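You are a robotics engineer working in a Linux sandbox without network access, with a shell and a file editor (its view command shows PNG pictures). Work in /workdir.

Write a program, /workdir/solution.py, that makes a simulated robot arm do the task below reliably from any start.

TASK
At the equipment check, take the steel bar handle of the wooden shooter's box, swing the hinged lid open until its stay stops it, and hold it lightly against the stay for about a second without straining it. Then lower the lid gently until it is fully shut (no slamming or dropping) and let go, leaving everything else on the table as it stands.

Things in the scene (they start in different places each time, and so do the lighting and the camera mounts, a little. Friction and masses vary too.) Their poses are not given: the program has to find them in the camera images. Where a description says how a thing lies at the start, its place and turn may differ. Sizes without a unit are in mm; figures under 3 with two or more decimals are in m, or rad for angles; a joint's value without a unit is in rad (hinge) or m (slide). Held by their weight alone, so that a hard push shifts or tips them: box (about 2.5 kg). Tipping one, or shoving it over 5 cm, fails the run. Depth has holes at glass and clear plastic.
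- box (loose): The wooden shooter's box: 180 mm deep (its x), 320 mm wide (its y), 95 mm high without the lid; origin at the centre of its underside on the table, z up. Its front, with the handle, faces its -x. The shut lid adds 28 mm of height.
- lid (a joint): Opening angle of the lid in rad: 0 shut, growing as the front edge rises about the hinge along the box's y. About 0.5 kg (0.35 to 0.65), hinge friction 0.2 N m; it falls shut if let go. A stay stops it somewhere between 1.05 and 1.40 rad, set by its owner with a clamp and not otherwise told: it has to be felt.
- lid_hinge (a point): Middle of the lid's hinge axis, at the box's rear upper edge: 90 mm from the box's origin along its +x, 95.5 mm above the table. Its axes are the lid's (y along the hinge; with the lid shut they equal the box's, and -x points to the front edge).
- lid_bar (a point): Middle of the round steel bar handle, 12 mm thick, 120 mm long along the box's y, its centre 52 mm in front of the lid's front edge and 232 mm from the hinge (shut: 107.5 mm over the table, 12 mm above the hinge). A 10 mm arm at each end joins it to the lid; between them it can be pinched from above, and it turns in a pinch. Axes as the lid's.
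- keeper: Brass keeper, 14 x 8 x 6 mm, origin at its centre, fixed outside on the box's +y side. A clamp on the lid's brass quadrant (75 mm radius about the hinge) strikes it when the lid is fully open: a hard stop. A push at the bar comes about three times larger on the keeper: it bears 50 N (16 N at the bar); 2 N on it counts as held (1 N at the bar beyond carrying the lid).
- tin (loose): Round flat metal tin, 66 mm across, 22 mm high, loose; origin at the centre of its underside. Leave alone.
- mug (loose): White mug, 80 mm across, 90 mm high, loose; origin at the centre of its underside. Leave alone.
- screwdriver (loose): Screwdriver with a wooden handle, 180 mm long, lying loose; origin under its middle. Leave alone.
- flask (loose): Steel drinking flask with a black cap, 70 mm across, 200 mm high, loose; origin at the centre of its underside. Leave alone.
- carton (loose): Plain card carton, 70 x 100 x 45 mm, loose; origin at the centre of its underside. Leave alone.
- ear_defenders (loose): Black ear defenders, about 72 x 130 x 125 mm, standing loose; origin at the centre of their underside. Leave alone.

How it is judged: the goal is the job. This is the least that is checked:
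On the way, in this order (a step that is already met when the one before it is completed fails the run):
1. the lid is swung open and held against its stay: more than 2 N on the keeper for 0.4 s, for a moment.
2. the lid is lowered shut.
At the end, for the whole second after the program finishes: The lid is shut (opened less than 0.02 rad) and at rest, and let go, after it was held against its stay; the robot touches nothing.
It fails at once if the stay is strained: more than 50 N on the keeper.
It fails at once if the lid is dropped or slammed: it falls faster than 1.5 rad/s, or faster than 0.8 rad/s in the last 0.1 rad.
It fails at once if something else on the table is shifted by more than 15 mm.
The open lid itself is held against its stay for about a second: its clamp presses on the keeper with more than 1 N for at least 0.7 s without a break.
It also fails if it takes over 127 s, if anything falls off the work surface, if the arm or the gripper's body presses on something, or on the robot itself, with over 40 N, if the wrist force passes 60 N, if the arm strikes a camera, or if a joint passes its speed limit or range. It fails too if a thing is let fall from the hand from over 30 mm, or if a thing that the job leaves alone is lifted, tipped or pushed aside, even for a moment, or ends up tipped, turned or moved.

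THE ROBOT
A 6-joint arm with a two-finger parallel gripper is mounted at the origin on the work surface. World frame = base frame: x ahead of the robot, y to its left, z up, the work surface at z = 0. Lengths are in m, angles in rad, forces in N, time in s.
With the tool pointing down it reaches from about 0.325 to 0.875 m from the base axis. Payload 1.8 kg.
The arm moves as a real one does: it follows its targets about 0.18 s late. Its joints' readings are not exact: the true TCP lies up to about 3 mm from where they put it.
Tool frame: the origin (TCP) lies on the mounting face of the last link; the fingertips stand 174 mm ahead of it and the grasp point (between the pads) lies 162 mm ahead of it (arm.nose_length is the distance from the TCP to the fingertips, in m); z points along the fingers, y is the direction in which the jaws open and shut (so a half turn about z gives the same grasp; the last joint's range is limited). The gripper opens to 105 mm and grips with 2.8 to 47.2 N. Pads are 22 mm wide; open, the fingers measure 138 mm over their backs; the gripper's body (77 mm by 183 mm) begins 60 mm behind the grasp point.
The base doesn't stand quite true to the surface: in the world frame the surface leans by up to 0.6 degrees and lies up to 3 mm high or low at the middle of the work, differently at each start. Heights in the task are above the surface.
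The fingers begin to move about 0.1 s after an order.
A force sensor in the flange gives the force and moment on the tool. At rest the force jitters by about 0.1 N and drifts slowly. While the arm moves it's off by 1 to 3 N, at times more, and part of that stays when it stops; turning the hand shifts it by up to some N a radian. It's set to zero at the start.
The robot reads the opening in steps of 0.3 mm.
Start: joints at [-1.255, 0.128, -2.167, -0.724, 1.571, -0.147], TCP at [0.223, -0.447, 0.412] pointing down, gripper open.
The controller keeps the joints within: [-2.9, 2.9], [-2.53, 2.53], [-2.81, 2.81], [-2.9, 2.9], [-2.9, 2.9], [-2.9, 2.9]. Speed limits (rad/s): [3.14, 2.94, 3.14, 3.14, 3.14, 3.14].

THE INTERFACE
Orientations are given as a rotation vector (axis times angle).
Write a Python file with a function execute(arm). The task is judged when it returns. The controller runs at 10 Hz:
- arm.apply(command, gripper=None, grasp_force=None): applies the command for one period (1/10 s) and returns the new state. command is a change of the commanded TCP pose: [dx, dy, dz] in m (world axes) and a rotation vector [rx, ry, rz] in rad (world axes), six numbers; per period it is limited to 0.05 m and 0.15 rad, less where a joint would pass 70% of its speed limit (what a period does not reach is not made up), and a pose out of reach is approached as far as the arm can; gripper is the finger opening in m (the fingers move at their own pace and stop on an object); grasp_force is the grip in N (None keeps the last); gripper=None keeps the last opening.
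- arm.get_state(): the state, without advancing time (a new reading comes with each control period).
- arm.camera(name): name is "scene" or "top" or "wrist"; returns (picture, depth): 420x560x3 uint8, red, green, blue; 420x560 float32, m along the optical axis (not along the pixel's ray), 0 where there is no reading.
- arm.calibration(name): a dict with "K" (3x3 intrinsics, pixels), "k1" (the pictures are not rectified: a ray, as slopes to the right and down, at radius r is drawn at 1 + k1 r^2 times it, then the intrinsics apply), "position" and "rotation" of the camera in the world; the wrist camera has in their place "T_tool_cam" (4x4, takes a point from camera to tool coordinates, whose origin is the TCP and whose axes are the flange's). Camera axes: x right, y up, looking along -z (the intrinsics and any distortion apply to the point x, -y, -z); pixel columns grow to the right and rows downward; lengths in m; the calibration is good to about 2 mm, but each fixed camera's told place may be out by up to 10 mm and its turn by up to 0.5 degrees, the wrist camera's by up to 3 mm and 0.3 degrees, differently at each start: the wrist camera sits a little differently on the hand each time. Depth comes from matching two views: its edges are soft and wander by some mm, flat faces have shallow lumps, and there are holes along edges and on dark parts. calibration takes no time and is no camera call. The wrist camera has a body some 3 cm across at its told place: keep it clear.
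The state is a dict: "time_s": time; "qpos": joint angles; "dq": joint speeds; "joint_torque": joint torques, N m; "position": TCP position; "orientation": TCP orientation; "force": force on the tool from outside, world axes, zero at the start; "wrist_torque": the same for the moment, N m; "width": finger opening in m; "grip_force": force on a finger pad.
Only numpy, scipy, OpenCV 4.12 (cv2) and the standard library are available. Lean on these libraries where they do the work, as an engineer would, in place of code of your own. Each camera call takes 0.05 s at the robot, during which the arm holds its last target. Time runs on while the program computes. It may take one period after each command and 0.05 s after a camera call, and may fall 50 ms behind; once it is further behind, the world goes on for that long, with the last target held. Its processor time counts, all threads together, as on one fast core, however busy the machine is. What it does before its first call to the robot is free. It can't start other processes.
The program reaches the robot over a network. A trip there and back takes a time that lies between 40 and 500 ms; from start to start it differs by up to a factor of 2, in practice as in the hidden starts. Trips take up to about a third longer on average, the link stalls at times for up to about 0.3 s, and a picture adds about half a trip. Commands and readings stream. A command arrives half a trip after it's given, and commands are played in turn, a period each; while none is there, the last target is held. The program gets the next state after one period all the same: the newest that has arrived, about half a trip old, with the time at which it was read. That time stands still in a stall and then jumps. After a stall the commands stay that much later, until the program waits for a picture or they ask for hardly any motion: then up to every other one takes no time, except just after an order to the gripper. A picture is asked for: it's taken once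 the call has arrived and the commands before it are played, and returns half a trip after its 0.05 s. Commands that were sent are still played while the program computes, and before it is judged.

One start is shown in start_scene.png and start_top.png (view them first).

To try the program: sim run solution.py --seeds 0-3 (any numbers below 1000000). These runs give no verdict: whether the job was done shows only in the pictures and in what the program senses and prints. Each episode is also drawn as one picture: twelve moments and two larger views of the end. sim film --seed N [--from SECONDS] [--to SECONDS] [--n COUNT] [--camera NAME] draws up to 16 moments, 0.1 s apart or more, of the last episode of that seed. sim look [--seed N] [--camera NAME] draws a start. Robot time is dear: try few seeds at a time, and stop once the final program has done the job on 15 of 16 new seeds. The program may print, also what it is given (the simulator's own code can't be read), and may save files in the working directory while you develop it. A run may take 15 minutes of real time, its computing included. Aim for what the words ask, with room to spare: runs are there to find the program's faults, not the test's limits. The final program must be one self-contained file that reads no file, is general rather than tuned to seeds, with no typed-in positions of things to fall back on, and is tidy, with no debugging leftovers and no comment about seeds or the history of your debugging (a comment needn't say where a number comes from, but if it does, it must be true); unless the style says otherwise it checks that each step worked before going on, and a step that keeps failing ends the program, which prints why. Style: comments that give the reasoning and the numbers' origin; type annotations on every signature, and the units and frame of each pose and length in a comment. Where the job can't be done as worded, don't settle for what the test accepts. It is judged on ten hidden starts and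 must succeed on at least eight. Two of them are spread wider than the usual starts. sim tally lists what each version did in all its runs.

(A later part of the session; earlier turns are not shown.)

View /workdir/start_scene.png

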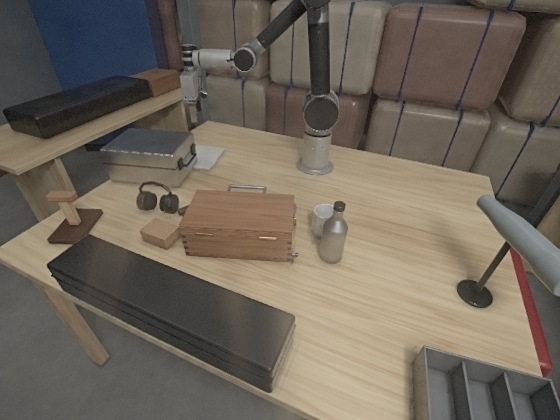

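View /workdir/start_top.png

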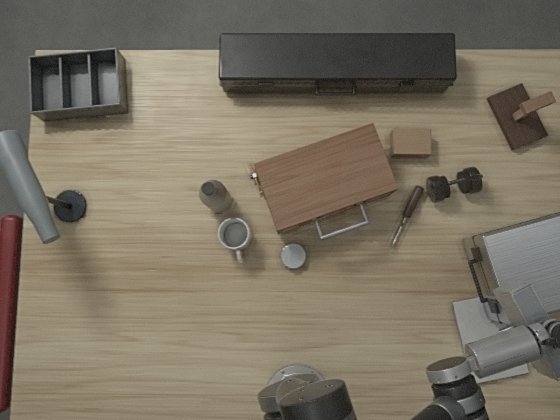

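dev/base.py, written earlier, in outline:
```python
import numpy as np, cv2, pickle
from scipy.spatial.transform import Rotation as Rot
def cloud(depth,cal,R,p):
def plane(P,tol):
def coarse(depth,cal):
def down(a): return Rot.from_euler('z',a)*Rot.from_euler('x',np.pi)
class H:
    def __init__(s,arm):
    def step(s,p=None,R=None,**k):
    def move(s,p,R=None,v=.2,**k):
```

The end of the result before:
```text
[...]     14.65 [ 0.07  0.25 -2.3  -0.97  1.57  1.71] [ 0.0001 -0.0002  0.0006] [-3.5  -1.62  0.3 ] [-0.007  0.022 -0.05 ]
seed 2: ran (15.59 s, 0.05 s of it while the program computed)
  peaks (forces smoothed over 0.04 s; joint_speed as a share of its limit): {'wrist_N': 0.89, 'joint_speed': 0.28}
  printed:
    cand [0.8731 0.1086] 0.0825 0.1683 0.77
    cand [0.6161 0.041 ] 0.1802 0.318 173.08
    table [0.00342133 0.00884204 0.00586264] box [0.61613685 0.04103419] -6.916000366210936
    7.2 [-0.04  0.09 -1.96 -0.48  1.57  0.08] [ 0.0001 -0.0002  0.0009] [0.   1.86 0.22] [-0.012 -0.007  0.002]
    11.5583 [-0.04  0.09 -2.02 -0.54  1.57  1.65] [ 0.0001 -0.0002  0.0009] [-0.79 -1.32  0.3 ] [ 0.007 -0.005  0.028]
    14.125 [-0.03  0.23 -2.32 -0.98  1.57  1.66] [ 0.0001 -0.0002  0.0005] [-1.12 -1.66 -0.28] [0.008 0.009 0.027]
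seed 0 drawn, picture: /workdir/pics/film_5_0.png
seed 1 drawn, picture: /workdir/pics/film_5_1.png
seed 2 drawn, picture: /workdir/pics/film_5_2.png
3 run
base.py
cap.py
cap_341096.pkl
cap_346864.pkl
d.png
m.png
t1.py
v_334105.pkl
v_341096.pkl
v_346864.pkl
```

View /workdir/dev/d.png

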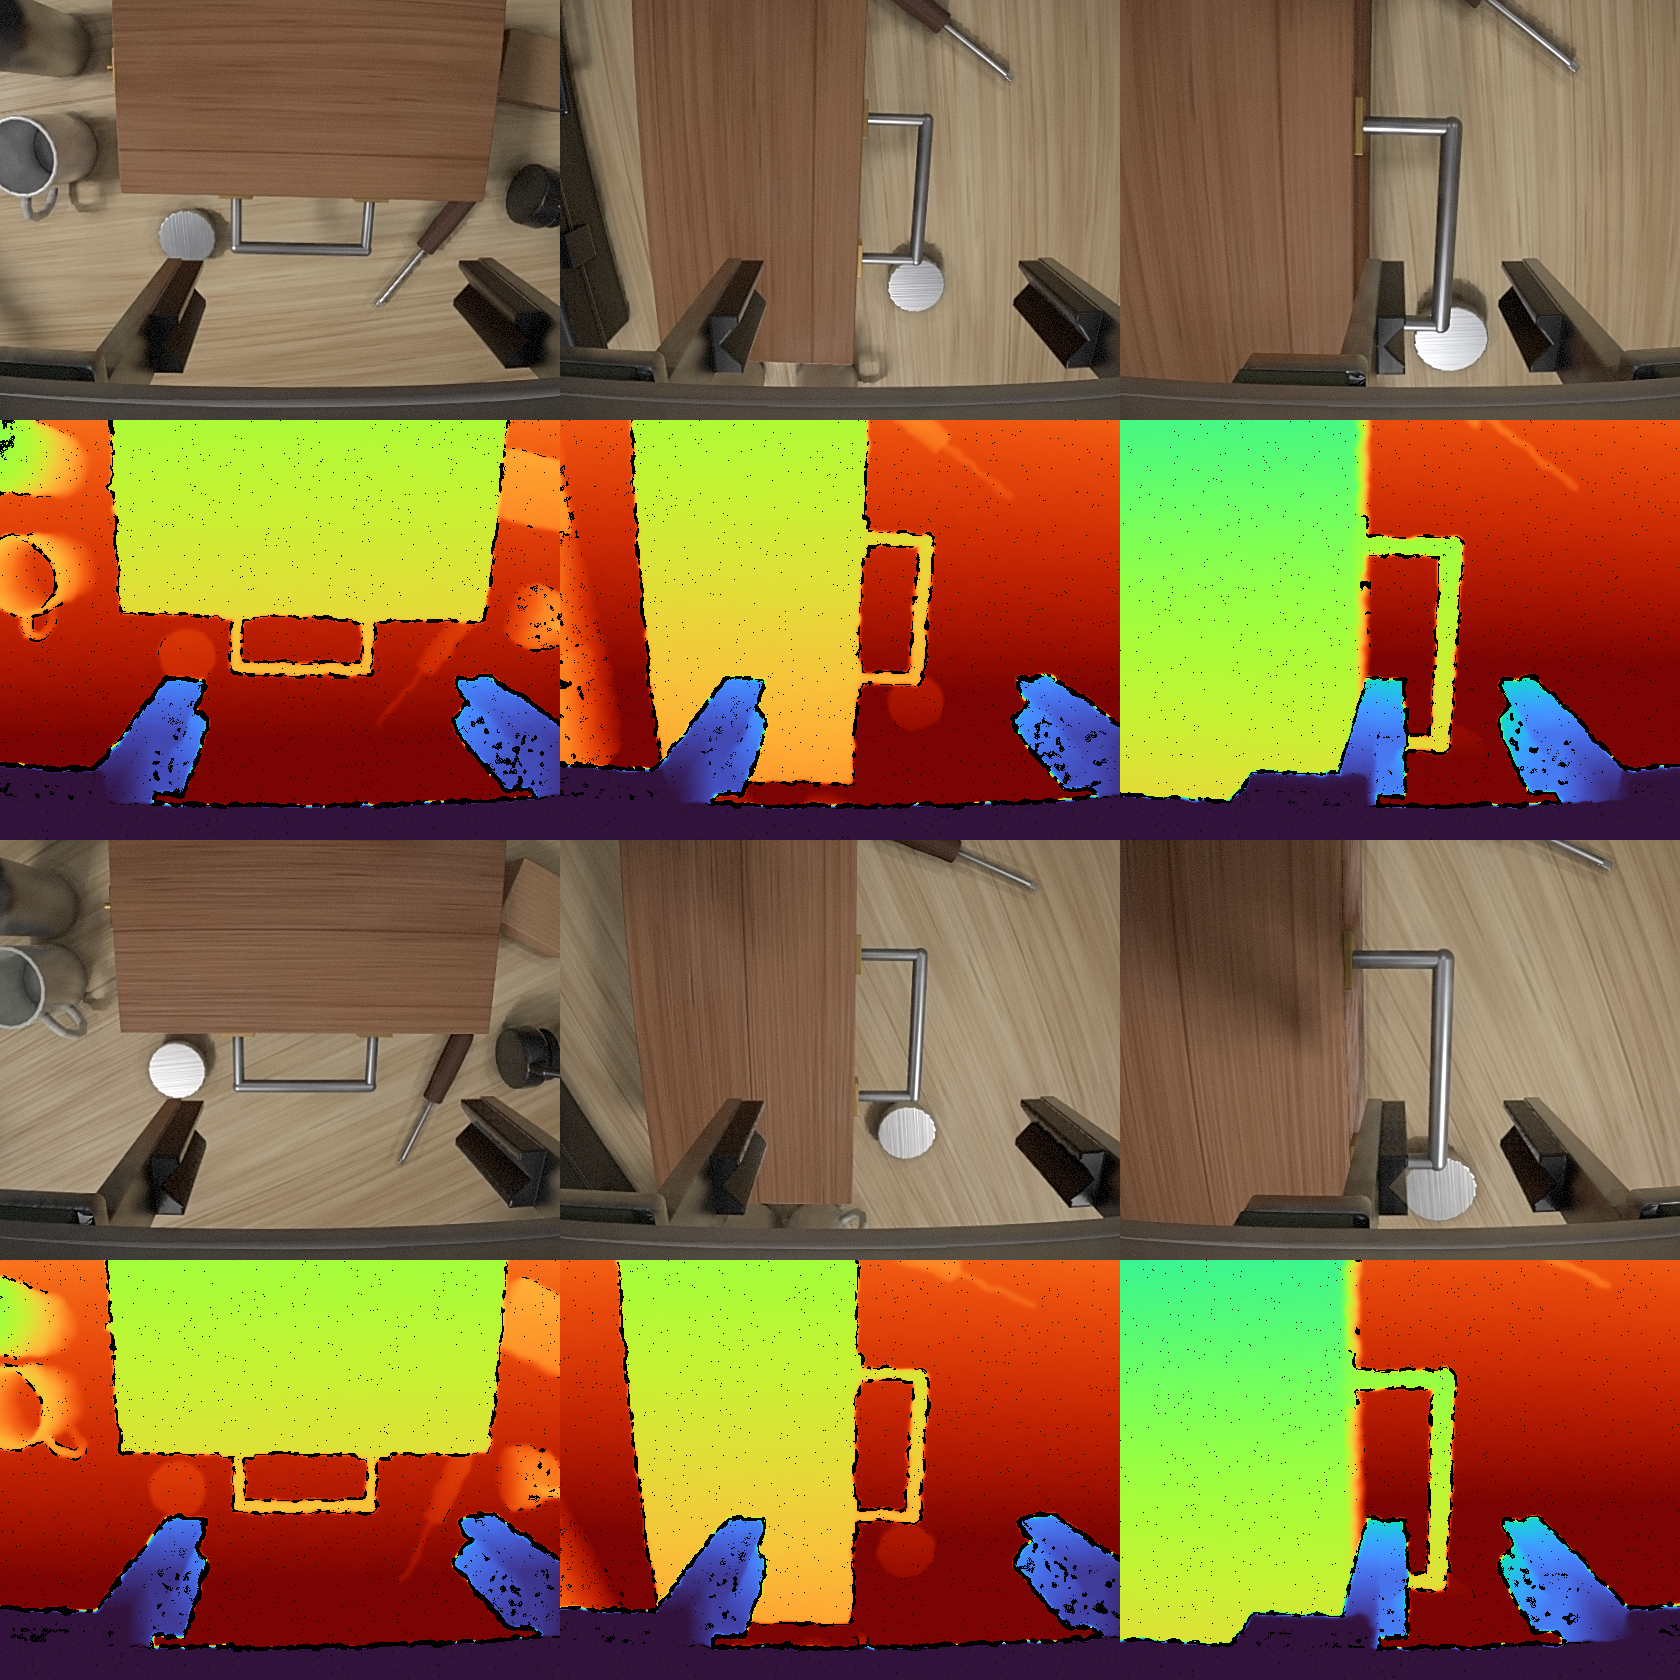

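```bash
cd /workdir; cat > dev/a1.py <<'E'
import sys,glob; sys.path.insert(0,'dev')
from base import *
np.set_printoptions(precision=4,suppress=True,linewidth=150)
ims=[]
for f in sorted(glob.glob('dev/v_*')):
    d=pickle.load(open(f,'rb')); ce,yaw,c=d['co']; print(f); row=[]
    for (im,z),s in d['v']:
        R=Rot.from_rotvec(s['orientation']).as_matrix(); T=d['wcal']['T_tool_cam']
        P=cloud(z,d['wcal'],R@T[:3,:3],R@T[:3,3]+s['position'])
        B=(P-np.r_[ce,0])@Rot.from_euler('z',yaw).as_matrix(); B=B.reshape(-1,3); B=B[np.isfinite(B[:,0])]
        lid=B[(np.abs(B[:,0])<.075)&(np.abs(B[:,1])<.14)&(np.abs(B[:,2]-.123)<.02)]; cl=plane(lid,.002)
        tb=B[np.abs(B[:,2])<.02]; ct=plane(tb,.002)
        h=B[:,2]-B[:,:2]@cl[:2]-cl[2]
        bar=B[(np.abs(B[:,0]+.142)<.022)&(np.abs(B[:,1])<.04)&(np.abs(h+.012)<.012)]
        k=np.polyfit(bar[:,1],bar[:,0],1)
        hb=bar[:,2]-bar[:,:2]@cl[:2]-cl[2]
        print(' lid',cl,'table',ct,'bar',k,'h',np.percentile(hb,[20,50,90]), 'w',np.percentile(bar[:,0]-np.polyval(k,bar[:,1]),[2,98]))
        q=B[(np.abs(h+.008)<.016)&(np.abs(B[:,0])<.2)&(np.abs(B[:,1])<.2)]; hq=q[:,2]-q[:,:2]@cl[:2]-cl[2]
        I=np.zeros((600,600,3),np.uint8); col=cv2.applyColorMap(np.uint8((hq+.024)/.032*255)[None],cv2.COLORMAP_TURBO)[0]
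        I[np.int32(299.5-q[:,0]*1499),np.int32(299.5-q[:,1]*1499)]=col
        cv2.rectangle(I,(60,165),(540,435),(255,255,255)); row.append(I)
    ims.append(np.hstack(row))
    # fingers in tool frame
    P=cloud(z,d['wcal'],T[:3,:3],T[:3,3]).reshape(-1,3)
    for sg in (1,-1):
        q=P[(P[:,2]>.15)&(P[:,2]<.19)&(P[:,1]*sg>0)&(np.abs(P[:,1])<.05)]
        print('  finger',s['width'],np.percentile(q,[1,50,99],axis=0).T.ravel())
cv2.imwrite('dev/d.png',np.vstack(ims))
for t,p,s in d['log'][::2]: print(round(s['time_s'],2),p,s['position'],s['force'].round(2),s['wrist_torque'].round(3))
E
python3 dev/a1.py
```

View /workdir/dev/d.png

```text
dev/v_334105.pkl
 lid [-0.0042  0.0018  0.1221] table [-0.0037  0.0015 -0.0006] bar [ 0.0124 -0.1484] h [-0.0157 -0.0115 -0.0098] w [-0.0076  0.0036]
 lid [-0.0062  0.0047  0.1218] table [-0.0061  0.0045 -0.001 ] bar [ 0.0273 -0.1486] h [-0.0146 -0.011  -0.0095] w [-0.0065  0.0045]
 lid [-0.0078  0.0045  0.1204] table [-0.0074  0.0045 -0.0023] bar [ 0.0254 -0.1483] h [-0.0128 -0.0107 -0.0095] w [-0.0061  0.0042]
  finger 0.039897 [-0.0396  0.0076  0.01    0.0207  0.0248  0.0447  0.1503  0.1606  0.1859]
  finger 0.039897 [-0.0379  0.0096  0.0112 -0.0357 -0.0259 -0.0183  0.1503  0.1599  0.1864]
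dev/v_341096.pkl
 lid [-0.0082  0.0047  0.1245] table [-0.0078  0.0047  0.0012] bar [-0.0121 -0.1447] h [-0.0154 -0.0116 -0.01  ] w [-0.0073  0.0034]
 lid [-0.0025  0.0022  0.125 ] table [-0.0024  0.0023  0.0017] bar [ 0.0162 -0.1443] h [-0.0141 -0.0109 -0.0095] w [-0.0067  0.004 ]
 lid [-0.0027  0.002   0.1249] table [-0.0026  0.002   0.0017] bar [ 0.0032 -0.1447] h [-0.0126 -0.0107 -0.0095] w [-0.0062  0.0045]
  finger 0.039897 [-0.0301  0.0077  0.0108  0.0213  0.0258  0.0438  0.1502  0.1598  0.185 ]
  finger 0.039897 [-0.0407  0.0098  0.0109 -0.0447 -0.0262 -0.0175  0.1501  0.1591  0.1883]
dev/v_346864.pkl
 lid [-0.0147 -0.0032  0.1204] table [-0.0142 -0.0033 -0.003 ] bar [ 0.0268 -0.1354] h [-0.0155 -0.0115 -0.0098] w [-0.0074  0.0044]
 lid [-0.0119 -0.0023  0.1207] table [-0.0116 -0.0026 -0.0027] bar [ 0.0347 -0.1325] h [-0.0146 -0.0111 -0.0096] w [-0.0062  0.004 ]
 lid [-0.0133 -0.0027  0.1201] table [-0.0124 -0.0025 -0.0032] bar [ 0.0274 -0.1326] h [-0.0128 -0.0108 -0.0096] w [-0.0056  0.0046]
  finger 0.039897 [-0.0312  0.009   0.0112  0.0184  0.0225  0.0414  0.1502  0.1598  0.1843]
  finger 0.039897 [-0.0367  0.0101  0.011  -0.0419 -0.0288 -0.0212  0.1502  0.1602  0.1853]
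0.53 [ 0.2232 -0.4472  0.4162] [ 0.2232 -0.4472  0.4116] [ 0.3  -0.01 -0.05] [0.003 0.004 0.004]
0.72 [ 0.2232 -0.4472  0.4458] [ 0.2232 -0.4472  0.4116] [-0.02 -0.12 -0.49] [ 0.005  0.008 -0.01 ]
0.93 [ 0.2232 -0.4472  0.4754] [ 0.2233 -0.4476  0.4123] [-0.3   0.7  -0.24] [ 0.02  -0.005  0.005]
1.12 [ 0.2235 -0.4467  0.48  ] [ 0.2236 -0.4485  0.4232] [ 0.26  0.27 -1.26] [ 0.01   0.003 -0.005]
1.32 [ 0.2258 -0.4423  0.48  ] [ 0.2236 -0.4484  0.4551] [0.11 0.54 0.11] [ 0.003 -0.004 -0.002]
1.52 [ 0.2305 -0.4337  0.48  ] [ 0.2234 -0.4478  0.4774] [0.4  0.12 0.27] [0.005 0.004 0.001]
1.73 [ 0.2375 -0.4209  0.48  ] [ 0.223  -0.4467  0.4798] [ 0.04 -0.2  -0.52] [ 0.009  0.007 -0.001]
1.93 [ 0.2466 -0.4042  0.48  ] [ 0.2266 -0.4424  0.4843] [ 0.16 -0.53  0.89] [-0.031  0.007  0.002]
2.12 [ 0.2578 -0.3838  0.48  ] [ 0.2326 -0.4309  0.4827] [-0.06  0.1   0.17] [ 0.002 -0.004  0.003]
2.33 [ 0.2707 -0.3601  0.48  ] [ 0.2404 -0.4163  0.4814] [ 0.29 -0.05  0.07] [0.002 0.009 0.005]
2.52 [ 0.2853 -0.3334  0.48  ] [ 0.2502 -0.3983  0.4812] [0.36 0.55 0.36] [ 0.005 -0.007 -0.002]
2.73 [ 0.3013 -0.3041  0.48  ] [ 0.2619 -0.3769  0.4811] [ 0.59 -0.46 -0.06] [0.004 0.01  0.014]
2.92 [ 0.3184 -0.2727  0.48  ] [ 0.2753 -0.3523  0.4811] [0.4  0.67 0.33] [ 0.009 -0.001  0.025]
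3.12 [ 0.3364 -0.2397  0.48  ] [ 0.2903 -0.3248  0.4811] [1.03 0.68 0.46] [-0.001  0.002  0.023]
3.33 [ 0.355  -0.2056  0.48  ] [ 0.3066 -0.295   0.4812] [ 1.14  1.64 -0.22] [ 0.006 -0.013  0.03 ]
3.52 [ 0.3739 -0.171   0.48  ] [ 0.3238 -0.2632  0.4813] [ 0.78  1.64 -0.11] [ 0.007 -0.006  0.052]
3.73 [ 0.3927 -0.1364  0.48  ] [ 0.3419 -0.23    0.4813] [ 2.55  2.52 -0.59] [ 0.014 -0.01   0.043]
3.92 [ 0.4113 -0.1024  0.48  ] [ 0.3604 -0.1958  0.4814] [ 1.65  2.37 -0.6 ] [ 0.012 -0.016  0.067]
4.12 [ 0.4293 -0.0694  0.48  ] [ 0.3776 -0.1602  0.4814] [ 2.05  2.51 -0.02] [ 0.017 -0.017  0.064]
4.33 [ 0.4465 -0.038   0.48  ] [ 0.394  -0.1248  0.4782] [ 2.39  3.37 -0.18] [ 0.031 -0.016  0.068]
4.53 [ 0.4624 -0.0087  0.48  ] [ 0.412  -0.0914  0.4774] [3.89 4.42 0.08] [ 0.032 -0.032  0.091]
4.72 [0.477 0.018 0.48 ] [ 0.4296 -0.0592  0.4776] [3.11 4.14 0.31] [ 0.024 -0.02   0.087]
4.92 [0.49   0.0418 0.48  ] [ 0.4462 -0.0287  0.4777] [ 2.7   4.94 -0.54] [ 0.031 -0.025  0.091]
5.12 [0.5011 0.0621 0.48  ] [ 0.4616 -0.0003  0.4778] [3.37 4.9  0.36] [ 0.043 -0.045  0.101]
5.33 [0.5102 0.0789 0.48  ] [0.4769 0.0252 0.4795] [2.23 5.37 0.51] [ 0.041 -0.017  0.107]
5.53 [0.5172 0.0916 0.48  ] [0.4922 0.0476 0.48  ] [3.46 5.81 0.36] [ 0.043 -0.033  0.109]
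5.72 [0.5219 0.1002 0.48  ] [0.5036 0.0668 0.4804] [ 2.83  6.49 -0.02] [ 0.04  -0.031  0.11 ]
5.92 [0.5242 0.1046 0.48  ] [0.5123 0.0824 0.4809] [ 2.45  6.89 -0.57] [ 0.055 -0.013  0.113]
6.12 [0.5245 0.1051 0.48  ] [0.5187 0.0939 0.4813] [ 3.02  6.94 -0.13] [ 0.051 -0.012  0.121]
6.33 [0.5245 0.1051 0.48  ] [0.5228 0.1013 0.4816] [ 2.85  6.86 -0.19] [ 0.048 -0.019  0.125]
6.53 [0.5245 0.1051 0.48  ] [0.5245 0.1044 0.4818] [3.51 6.35 0.27] [ 0.044 -0.025  0.126]
6.72 [0.5245 0.1051 0.48  ] [0.5246 0.1048 0.4813] [3.21 6.63 0.54] [ 0.034 -0.015  0.132]
6.92 [0.5245 0.1051 0.48  ] [0.5246 0.1049 0.4811] [3.25 7.11 0.13] [ 0.042 -0.019  0.123]
7.73 [0.5245 0.1051 0.4799] [0.5246 0.1049 0.4809] [3.18 7.1  0.27] [ 0.047 -0.028  0.129]
7.93 [0.5243 0.1052 0.4794] [0.5246 0.1049 0.4809] [3.36 7.06 0.36] [ 0.046 -0.026  0.13 ]
8.13 [0.5238 0.1052 0.4785] [0.5246 0.1049 0.4809] [3.13 7.01 0.13] [ 0.044 -0.023  0.122]
8.33 [0.5231 0.1052 0.4771] [0.5246 0.1049 0.4809] [3.12 6.5  0.22] [ 0.036 -0.015  0.127]
8.53 [0.5222 0.1053 0.4753] [0.5246 0.1049 0.4809] [2.72 6.27 0.25] [ 0.041 -0.019  0.115]
8.73 [0.5212 0.1054 0.4733] [0.5246 0.1049 0.4808] [ 3.46  5.59 -0.26] [ 0.033 -0.02   0.118]
8.93 [0.5201 0.1054 0.4711] [0.5246 0.1049 0.4807] [ 2.61  4.77 -0.37] [ 0.028 -0.026  0.1  ]
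9.13 [0.519  0.1055 0.4689] [0.5236 0.1049 0.4787] [2.66 3.96 0.44] [ 0.027 -0.015  0.08 ]
9.33 [0.5179 0.1056 0.4667] [0.5226 0.1048 0.4767] [2.45 2.62 0.53] [ 0.014 -0.019  0.071]
9.53 [0.5169 0.1057 0.4647] [0.5216 0.1048 0.4745] [1.2  1.73 0.17] [ 0.006 -0.01   0.047]
9.73 [0.516  0.1057 0.4629] [0.5205 0.1051 0.4723] [1.03 0.66 0.64] [-0.001  0.002  0.011]
9.93 [0.5153 0.1058 0.4615] [0.5194 0.1056 0.4702] [0.39 0.14 0.22] [-0.015  0.005 -0.001]
10.13 [0.5148 0.1058 0.4606] [0.5184 0.1057 0.4682] [-0.86 -0.86  0.64] [-0.018  0.012 -0.012]
10.33 [0.5146 0.1058 0.4601] [0.5176 0.1057 0.4665] [-1.72 -1.19  0.07] [-0.018  0.007 -0.041]
10.53 [0.5146 0.1058 0.46  ] [0.517  0.1058 0.4652] [-2.63 -1.39 -0.23] [-0.015  0.02  -0.038]
10.73 [0.5146 0.1058 0.46  ] [0.5165 0.1058 0.4643] [-3.05 -1.5   0.48] [-0.015  0.018 -0.045]
10.93 [0.5146 0.1058 0.46  ] [0.5153 0.1057 0.462 ] [-3.61 -1.58  0.16] [ 0.001  0.039 -0.037]
11.13 [0.5146 0.1058 0.46  ] [0.5148 0.1057 0.4612] [-3.43 -1.18  0.56] [-0.     0.029 -0.036]
11.33 [0.5146 0.1058 0.46  ] [0.5147 0.1056 0.461 ] [-3.5  -1.34  0.27] [-0.016  0.017 -0.046]
12.14 [0.5135 0.1059 0.4573] [0.5146 0.1056 0.4609] [-3.63 -1.45  0.1 ] [-0.017  0.022 -0.042]
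12.34 [0.5059 0.1064 0.4373] [0.5146 0.1056 0.4609] [-3.35 -1.63  0.01] [-0.012  0.028 -0.04 ]
12.54 [0.4936 0.1073 0.405 ] [0.5144 0.1056 0.4607] [-3.46 -1.43  0.32] [-0.014  0.026 -0.046]
12.74 [0.4813 0.1081 0.3727] [0.5112 0.1055 0.4523] [-3.67 -2.22  1.36] [-0.048  0.016 -0.053]
12.94 [0.4737 0.1086 0.3527] [0.5024 0.1066 0.4287] [-2.91 -1.07  1.02] [-0.017  0.028 -0.045]
13.14 [0.4727 0.1087 0.35  ] [0.4904 0.1075 0.3964] [-3.51 -0.57  1.01] [-0.014  0.026 -0.06 ]
13.34 [0.4727 0.1087 0.35  ] [0.4794 0.1082 0.3671] [-3.14 -1.36  0.  ] [-0.017  0.029 -0.042]
13.54 [0.4727 0.1087 0.35  ] [0.4738 0.1086 0.3521] [-3.56 -1.29 -0.02] [-0.014  0.031 -0.05 ]
13.74 [0.4727 0.1087 0.35  ] [0.4729 0.1086 0.3514] [-3.25 -1.5   0.41] [-0.011  0.021 -0.042]
13.94 [0.4727 0.1087 0.35  ] [0.4727 0.1086 0.3514] [-3.42 -1.29 -0.14] [-0.013  0.023 -0.055]
```

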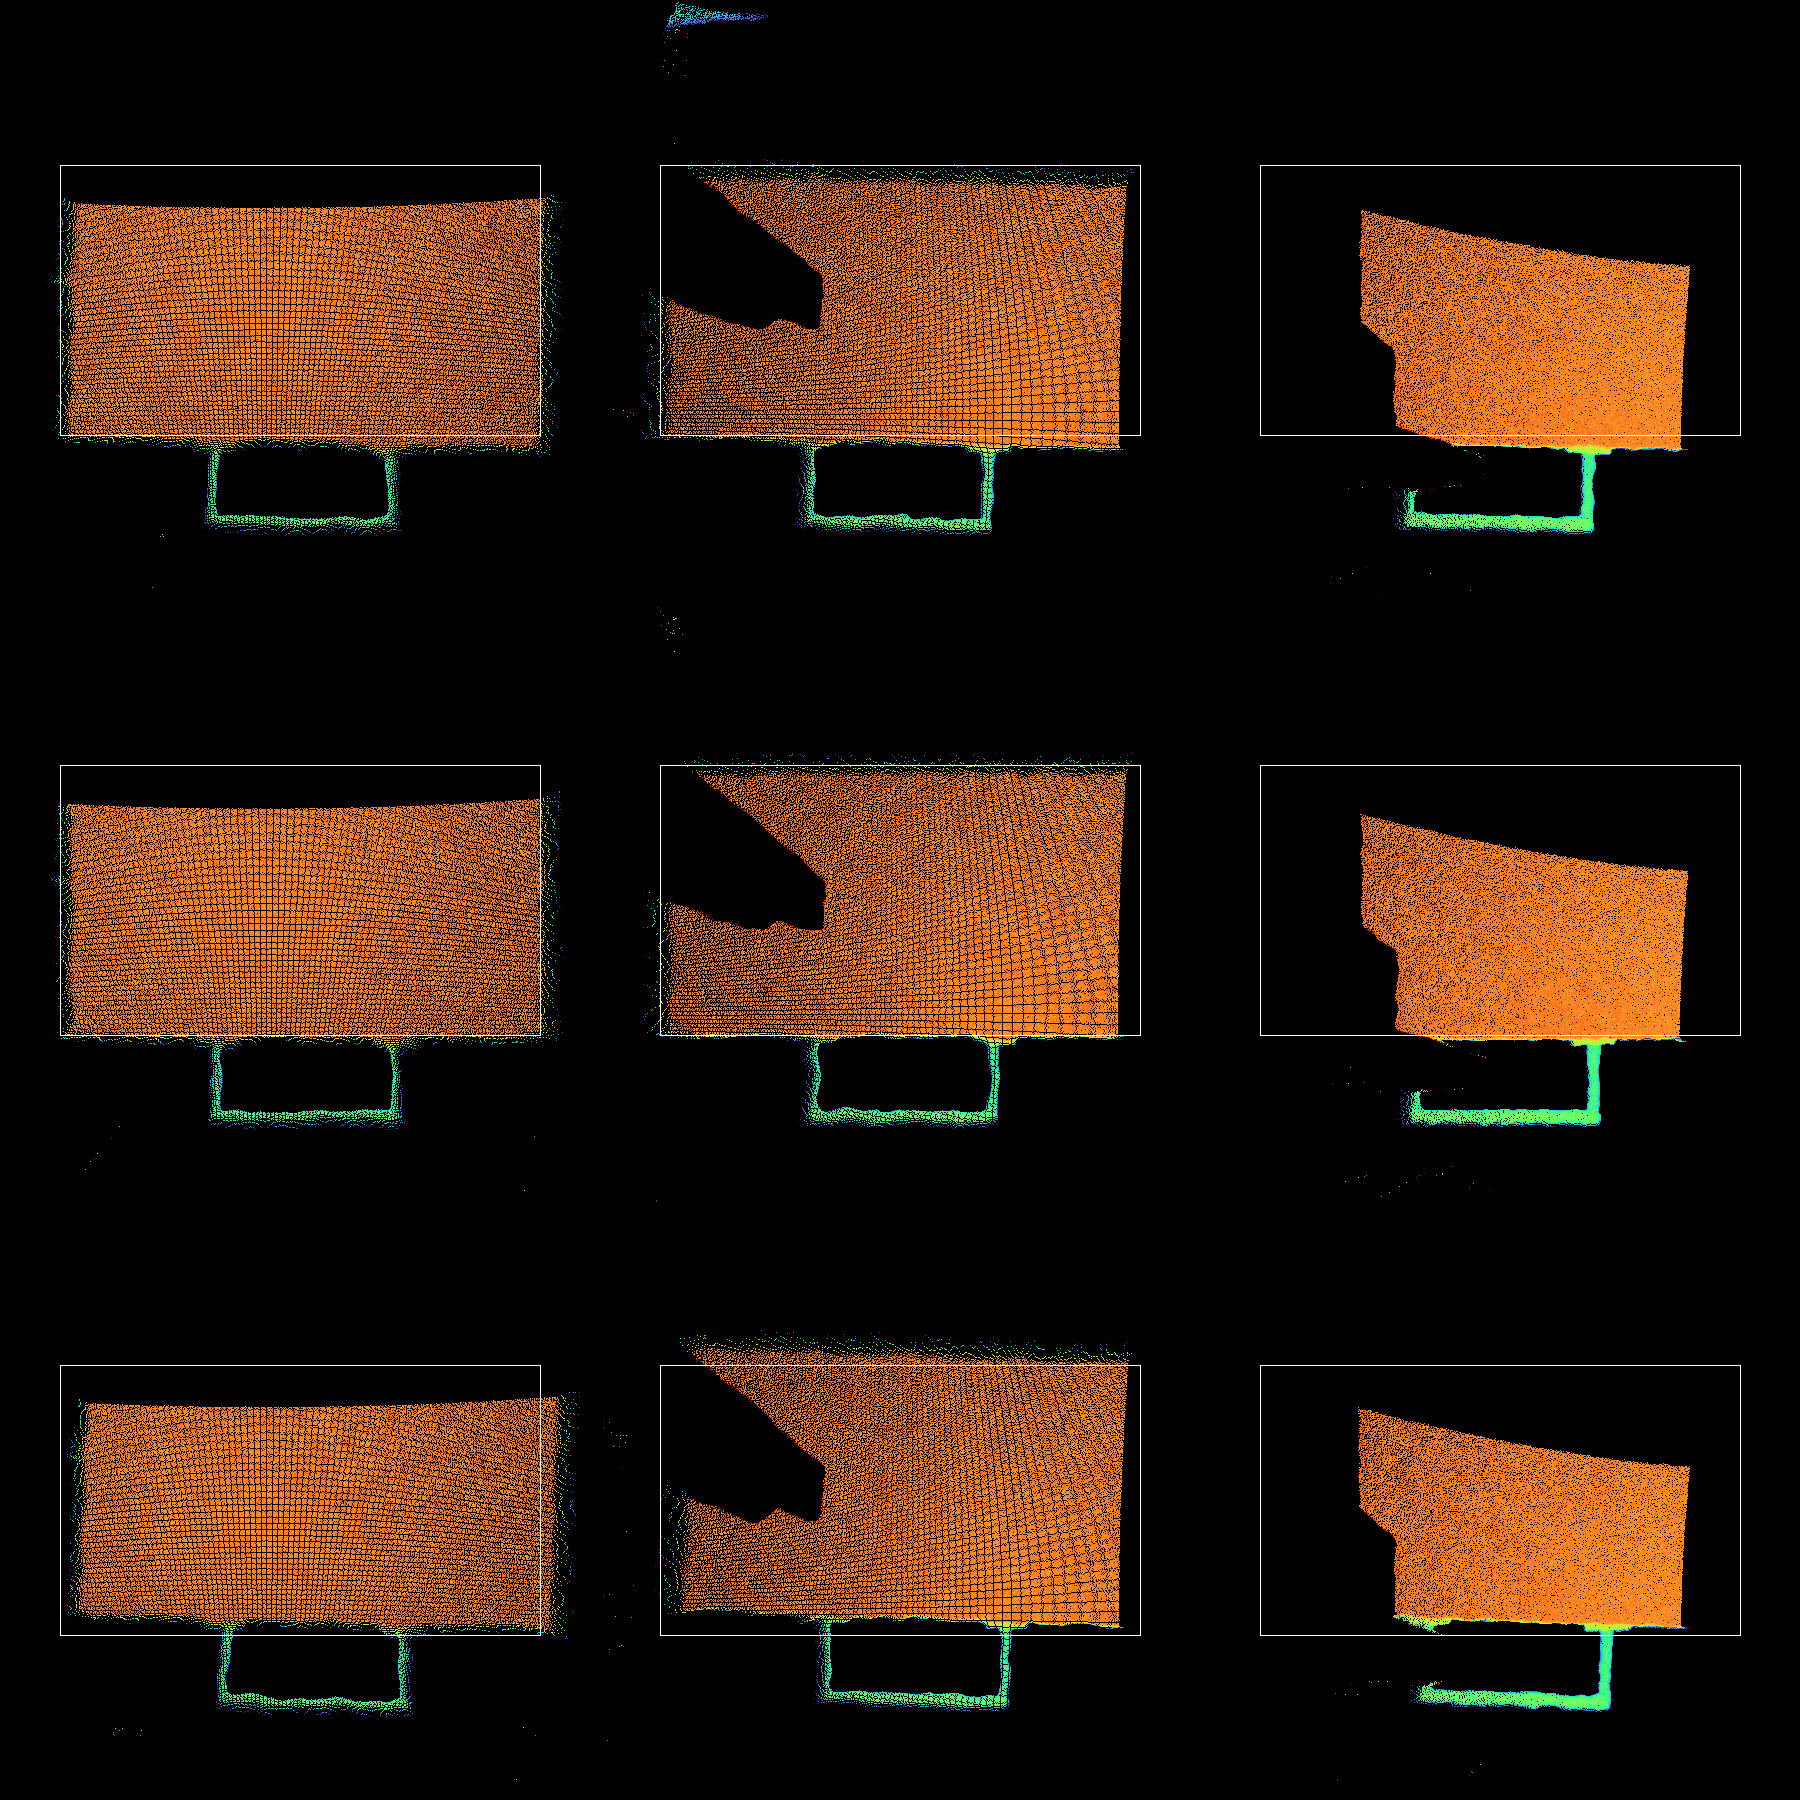

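```bash
cd /workdir; cat >> dev/base.py <<'E'
def fine(z,s,wcal,o,Rb):
    R=Rot.from_rotvec(s['orientation']).as_matrix(); T=wcal['T_tool_cam']
    P=cloud(z,wcal,R@T[:3,:3],R@T[:3,3]+s['position']).reshape(-1,3); P=P[np.isfinite(P[:,0])]
    B=(P-o)@Rb
    lid=B[(np.abs(B[:,0])<.065)&(np.abs(B[:,1])<.13)&(np.abs(B[:,2]-.123)<.025)][::5]; cl=plane(lid,.002)
    h=B[:,2]-B[:,:2]@cl[:2]-cl[2]
    L=B[(np.abs(h)<.003)&(np.abs(B[:,0]+.09)<.04)]
    E=[]
    for y in np.arange(-.13,.13,.005):
        q=L[np.abs(L[:,1]-y)<.0025]
        if len(q)>30: E.append((y,np.sort(q[:,0])[2]))
    E=np.array(E)
    from scipy.stats import siegelslopes
    k,b=siegelslopes(E[:,1],E[:,0]); r=E[:,1]-k*E[:,0]-b; k,b=np.polyfit(*E[np.abs(r)<.0015].T,1)
    u=B[:,0]-k*B[:,1]-b
    hm=(np.abs(h+.011)<.004)
    arms=B[hm&(u<-.015)&(u>-.04)&(np.abs(B[:,1])<.09)]
    ya,yb=np.median(arms[arms[:,1]>0,1]),np.median(arms[arms[:,1]<0,1]); ym=(ya+yb)/2
    bar=u[hm&(np.abs(u+.052)<.015)&(np.abs(B[:,1]-ym)<.04)]
    print('fine',cl.round(4),'edge',round(k,4),round(b,4),len(E),'arms',round(ya-yb,4),round(ym,4),'bar',np.median(bar).round(4),np.mean(np.percentile(bar,[5,95])).round(4))
    n=np.array([-cl[0],-cl[1],1]); n/=np.linalg.norm(n)
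    ey=np.array([k,1,cl[0]*k+cl[1]]); ey/=np.linalg.norm(ey); R2=np.c_[np.cross(ey,n),ey,n]
    xy=np.array([b+k*ym+np.median(bar),ym]); bp=np.r_[xy,xy@cl[:2]+cl[2]]-.0155*n
    return o+Rb@(bp-R2@[-.142,0,.1075]),Rb@R2
E
cat dev/base.py > dev/t2.py; cat >> dev/t2.py <<'E'
def execute(arm):
    h=H(arm); top=arm.camera('top'); cal=arm.calibration('top'); wcal=arm.calibration('wrist')
    ce,yaw,c=coarse(top[1],cal)
    o=np.r_[ce,0]; Rb=Rot.from_euler('z',yaw).as_matrix()
    D=dict(v=[],wcal=wcal)
    try:
        h.move(np.r_[h.p[:2],.46])
        h.move(o+Rb@[-.11,0,.44],down(yaw-np.pi/2),v=.3); h.wait(8)
        im=arm.camera('wrist'); D['v'].append((im,arm.get_state())); o,Rb=fine(im[1],arm.get_state(),wcal,o,Rb)
        Rt=Rot.from_matrix(Rb)*down(-np.pi/2)
        h.move(o+Rb@[-.142,0,.35],Rt,gripper=.04); h.wait(8)
        im=arm.camera('wrist'); D['v'].append((im,arm.get_state())); fine(im[1],arm.get_state(),wcal,o,Rb)
        def tcp(t,dx=0): return o+Rb@np.array([.09-.232*np.cos(t)+.012*np.sin(t)+dx,0,.0955+.232*np.sin(t)+.012*np.cos(t)+.158])
        D['o']=o;D['Rb']=Rb
        h.tag='desc'; h.move(tcp(0),v=.06); h.wait(10); h.tag='tare'; h.wait(8)
        F=lambda n: np.mean([l[2]['force'] for l in h.log[-n:]],0)@Rb
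        f0=F(8); h.tag='close'; h.wait(20,gripper=0,grasp_force=4); dx=0
        for i in range(4):
            f=F(6)-f0; print('centre',f.round(2),h.s['width'],h.s['grip_force'])
            if abs(f[0])<.7: break
            dx+=np.sign(f[0])*.0005; h.step(tcp(0,dx)); h.wait(12)
        h.tag='grip'; h.wait(12,gripper=0,grasp_force=10)
        D['v'].append((arm.camera('wrist'),arm.get_state()))
        h.tag='open'
        for i in range(1,81): t=.97*(.5-.5*np.cos(np.pi*i/80)); h.step(tcp(t,dx))
        h.tag='creep'
        for i in range(400):
            t+=.0012; h.step(tcp(t,dx))
            tv=Rb@[np.sin(t),0,np.cos(t)]
            ft=-np.array([l[2]['force'] for l in h.log[-30:]])@tv
            if i>30 and ft[-2:].mean()-np.median(ft[:20])>2: break
        print('stop',t); h.tag='hold'; h.wait(25)
        D['v'].append((arm.camera('wrist'),arm.get_state()))
        h.tag='back'
        for i in range(40): t-=.0006; h.step(tcp(t,dx))
        h.tag='down'; t0=t
        for i in range(1,101): t=t0*(.5+.5*np.cos(np.pi*i/100)); h.step(tcp(t,dx))
        h.tag='rest'; h.wait(15)
        D['v'].append((arm.camera('wrist'),arm.get_state()))
        h.tag='rel'; h.wait(15,gripper=.04)
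        h.move(o+Rb@[-.11,0,.44]); h.wait(8); im=arm.camera('wrist'); fine(im[1],arm.get_state(),wcal,o,Rb)
    finally:
        D['log']=h.log
        pickle.dump(D,open('/workdir/dev/s_%d.pkl'%(cal['position'][0]*1e6),'wb'))
E
cat > dev/plot.py <<'E'
import numpy as np,cv2
def plot(t,series,W=1500,Hh=220,marks=()):
    out=[]
    for name,ys in series:
        I=np.full((Hh,W,3),255,np.uint8); ys=np.atleast_2d(np.array(ys,float)); lo,hi=np.nanmin(ys),np.nanmax(ys); hi+=1e-9
        X=lambda a:(50+(np.array(a)-t[0])/(t[-1]-t[0])*(W-60)).astype(int); Y=lambda a:(Hh-12-(np.array(a)-lo)/(hi-lo)*(Hh-24)).astype(int)
        st=10**np.floor(np.log10((hi-lo)/2)); st*=2 if (hi-lo)/st>12 else 1
        for g in np.arange(np.ceil(lo/st)*st,hi,st):
            y=int(Y(g)); cv2.line(I,(50,y),(W,y),(225,)*3); cv2.putText(I,'%.4g'%round(g,6),(2,y+4),0,.38,(0,0,0))
        for g in np.arange(np.ceil(t[0]/5)*5,t[-1],5): cv2.putText(I,'%d'%g,(int(X(g)),Hh-2),0,.35,(0,0,0))
        for tm,n in marks: x=int(X(tm)); cv2.line(I,(x,0),(x,Hh),(190,)*3); cv2.putText(I,n,(x,22),0,.35,(90,90,90))
        for y,c in zip(ys,[(0,0,220),(0,150,0),(220,0,0),(0,0,0)]): cv2.polylines(I,[np.c_[X(t),Y(y)].astype(np.int32)],False,c)
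        cv2.putText(I,name,(60,11),0,.45,(0,0,0)); out.append(I)
    return np.vstack(out)
E
cat > dev/a2.py <<'E'
import sys,glob,pickle; sys.path.insert(0,'dev')
from plot import *
ims=[]
for f in sys.argv[1:]:
    d=pickle.load(open(f,'rb')); Rb,o=d['Rb'],d['o']; L=[l for l in d['log'] if l[0]]; 
    L=L[[l[0] for l in L].index('tare'):]
    t=np.array([l[2]['time_s'] for l in L]); g=lambda k:np.array([l[2][k] for l in L])
    F=g('force')@Rb; F-=F[:8].mean(0); M=g('wrist_torque')@Rb; M-=M[:8].mean(0)
    P=(g('position')-o)@Rb; C=(np.array([l[1] for l in L])-o)@Rb
    th=np.arctan2(P[:,2]-.158-.0955,.09-P[:,0]); ft=-(F[:,0]*np.sin(th)+F[:,2]*np.cos(th)); fr=-F[:,0]*np.cos(th)+F[:,2]*np.sin(th)
    mk=[(t[i],L[i][0]) for i in range(1,len(L)) if L[i][0]!=L[i-1][0]]
    ims.append(plot(t,[('F xyz',F.T),('ft fr -My/.158',[ft,fr,M[:,1]/.158]),('grip',g('grip_force')),('width',g('width').clip(0,.016)*1e3),('th',th-.052),('pos-cmd mm',((P-C)*1e3).clip(-3,3).T)],marks=mk))
cv2.imwrite('dev/d.png',np.vstack(ims))
cv2.imwrite('dev/m.png',np.hstack([v[0][0][...,::-1] for v in d['v'][-3:]]))
E
sim run dev/t2.py --seeds 0; python3 dev/a2.py dev/s_341096.pkl
```

View /workdir/dev/d.png

View /workdir/dev/m.png

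```text
seed 0: ran (63.4 s, 0.25 s of it while the program computed)
  peaks (forces smoothed over 0.04 s; joint_speed as a share of its limit): {'wrist_N': 27.68, 'joint_speed': 0.39}
  printed:
    cand [0.8781 0.009 ] 0.0579 0.1053 131.72
    cand [ 0.8668 -0.136 ] 0.0721 0.1178 45.29
    cand [ 0.8734 -0.2418] 0.0994 0.109 87.03
    cand [ 0.5585 -0.0293] 0.1827 0.3099 153.75
    table [-0.00404946  0.00523315  0.01268104] box [ 0.55849892 -0.02925049] -26.252437591552727
    fine [-0.002   0.0021  0.125 ] edge 0.0061 -0.0901 52 arms 0.1185 -0.004 bar -0.0535 -0.0539
    fine [-0.0003 -0.0002  0.1229] edge -0.0055 -0.0914 39 arms 0.118 -0.0001 bar -0.0517 -0.0519
    centre [ 4.94 -0.77 -2.79] 0.011718000000000001 3.9999676309525967
    centre [ 4.93 -0.6  -2.8 ] 0.011718000000000001 4.0000056847929955
    centre [-0.41  1.99  6.28] 0.011718000000000001 4.000704623758793
    stop 1.1128000000000078
    fine [-0.0006  0.0003  0.1231] edge 0.0047 -0.0859 42 arms 0.1179 0.0009 bar -0.0533 -0.0539
seed 0 drawn, picture: /workdir/pics/film_6_0.png
1 run
```

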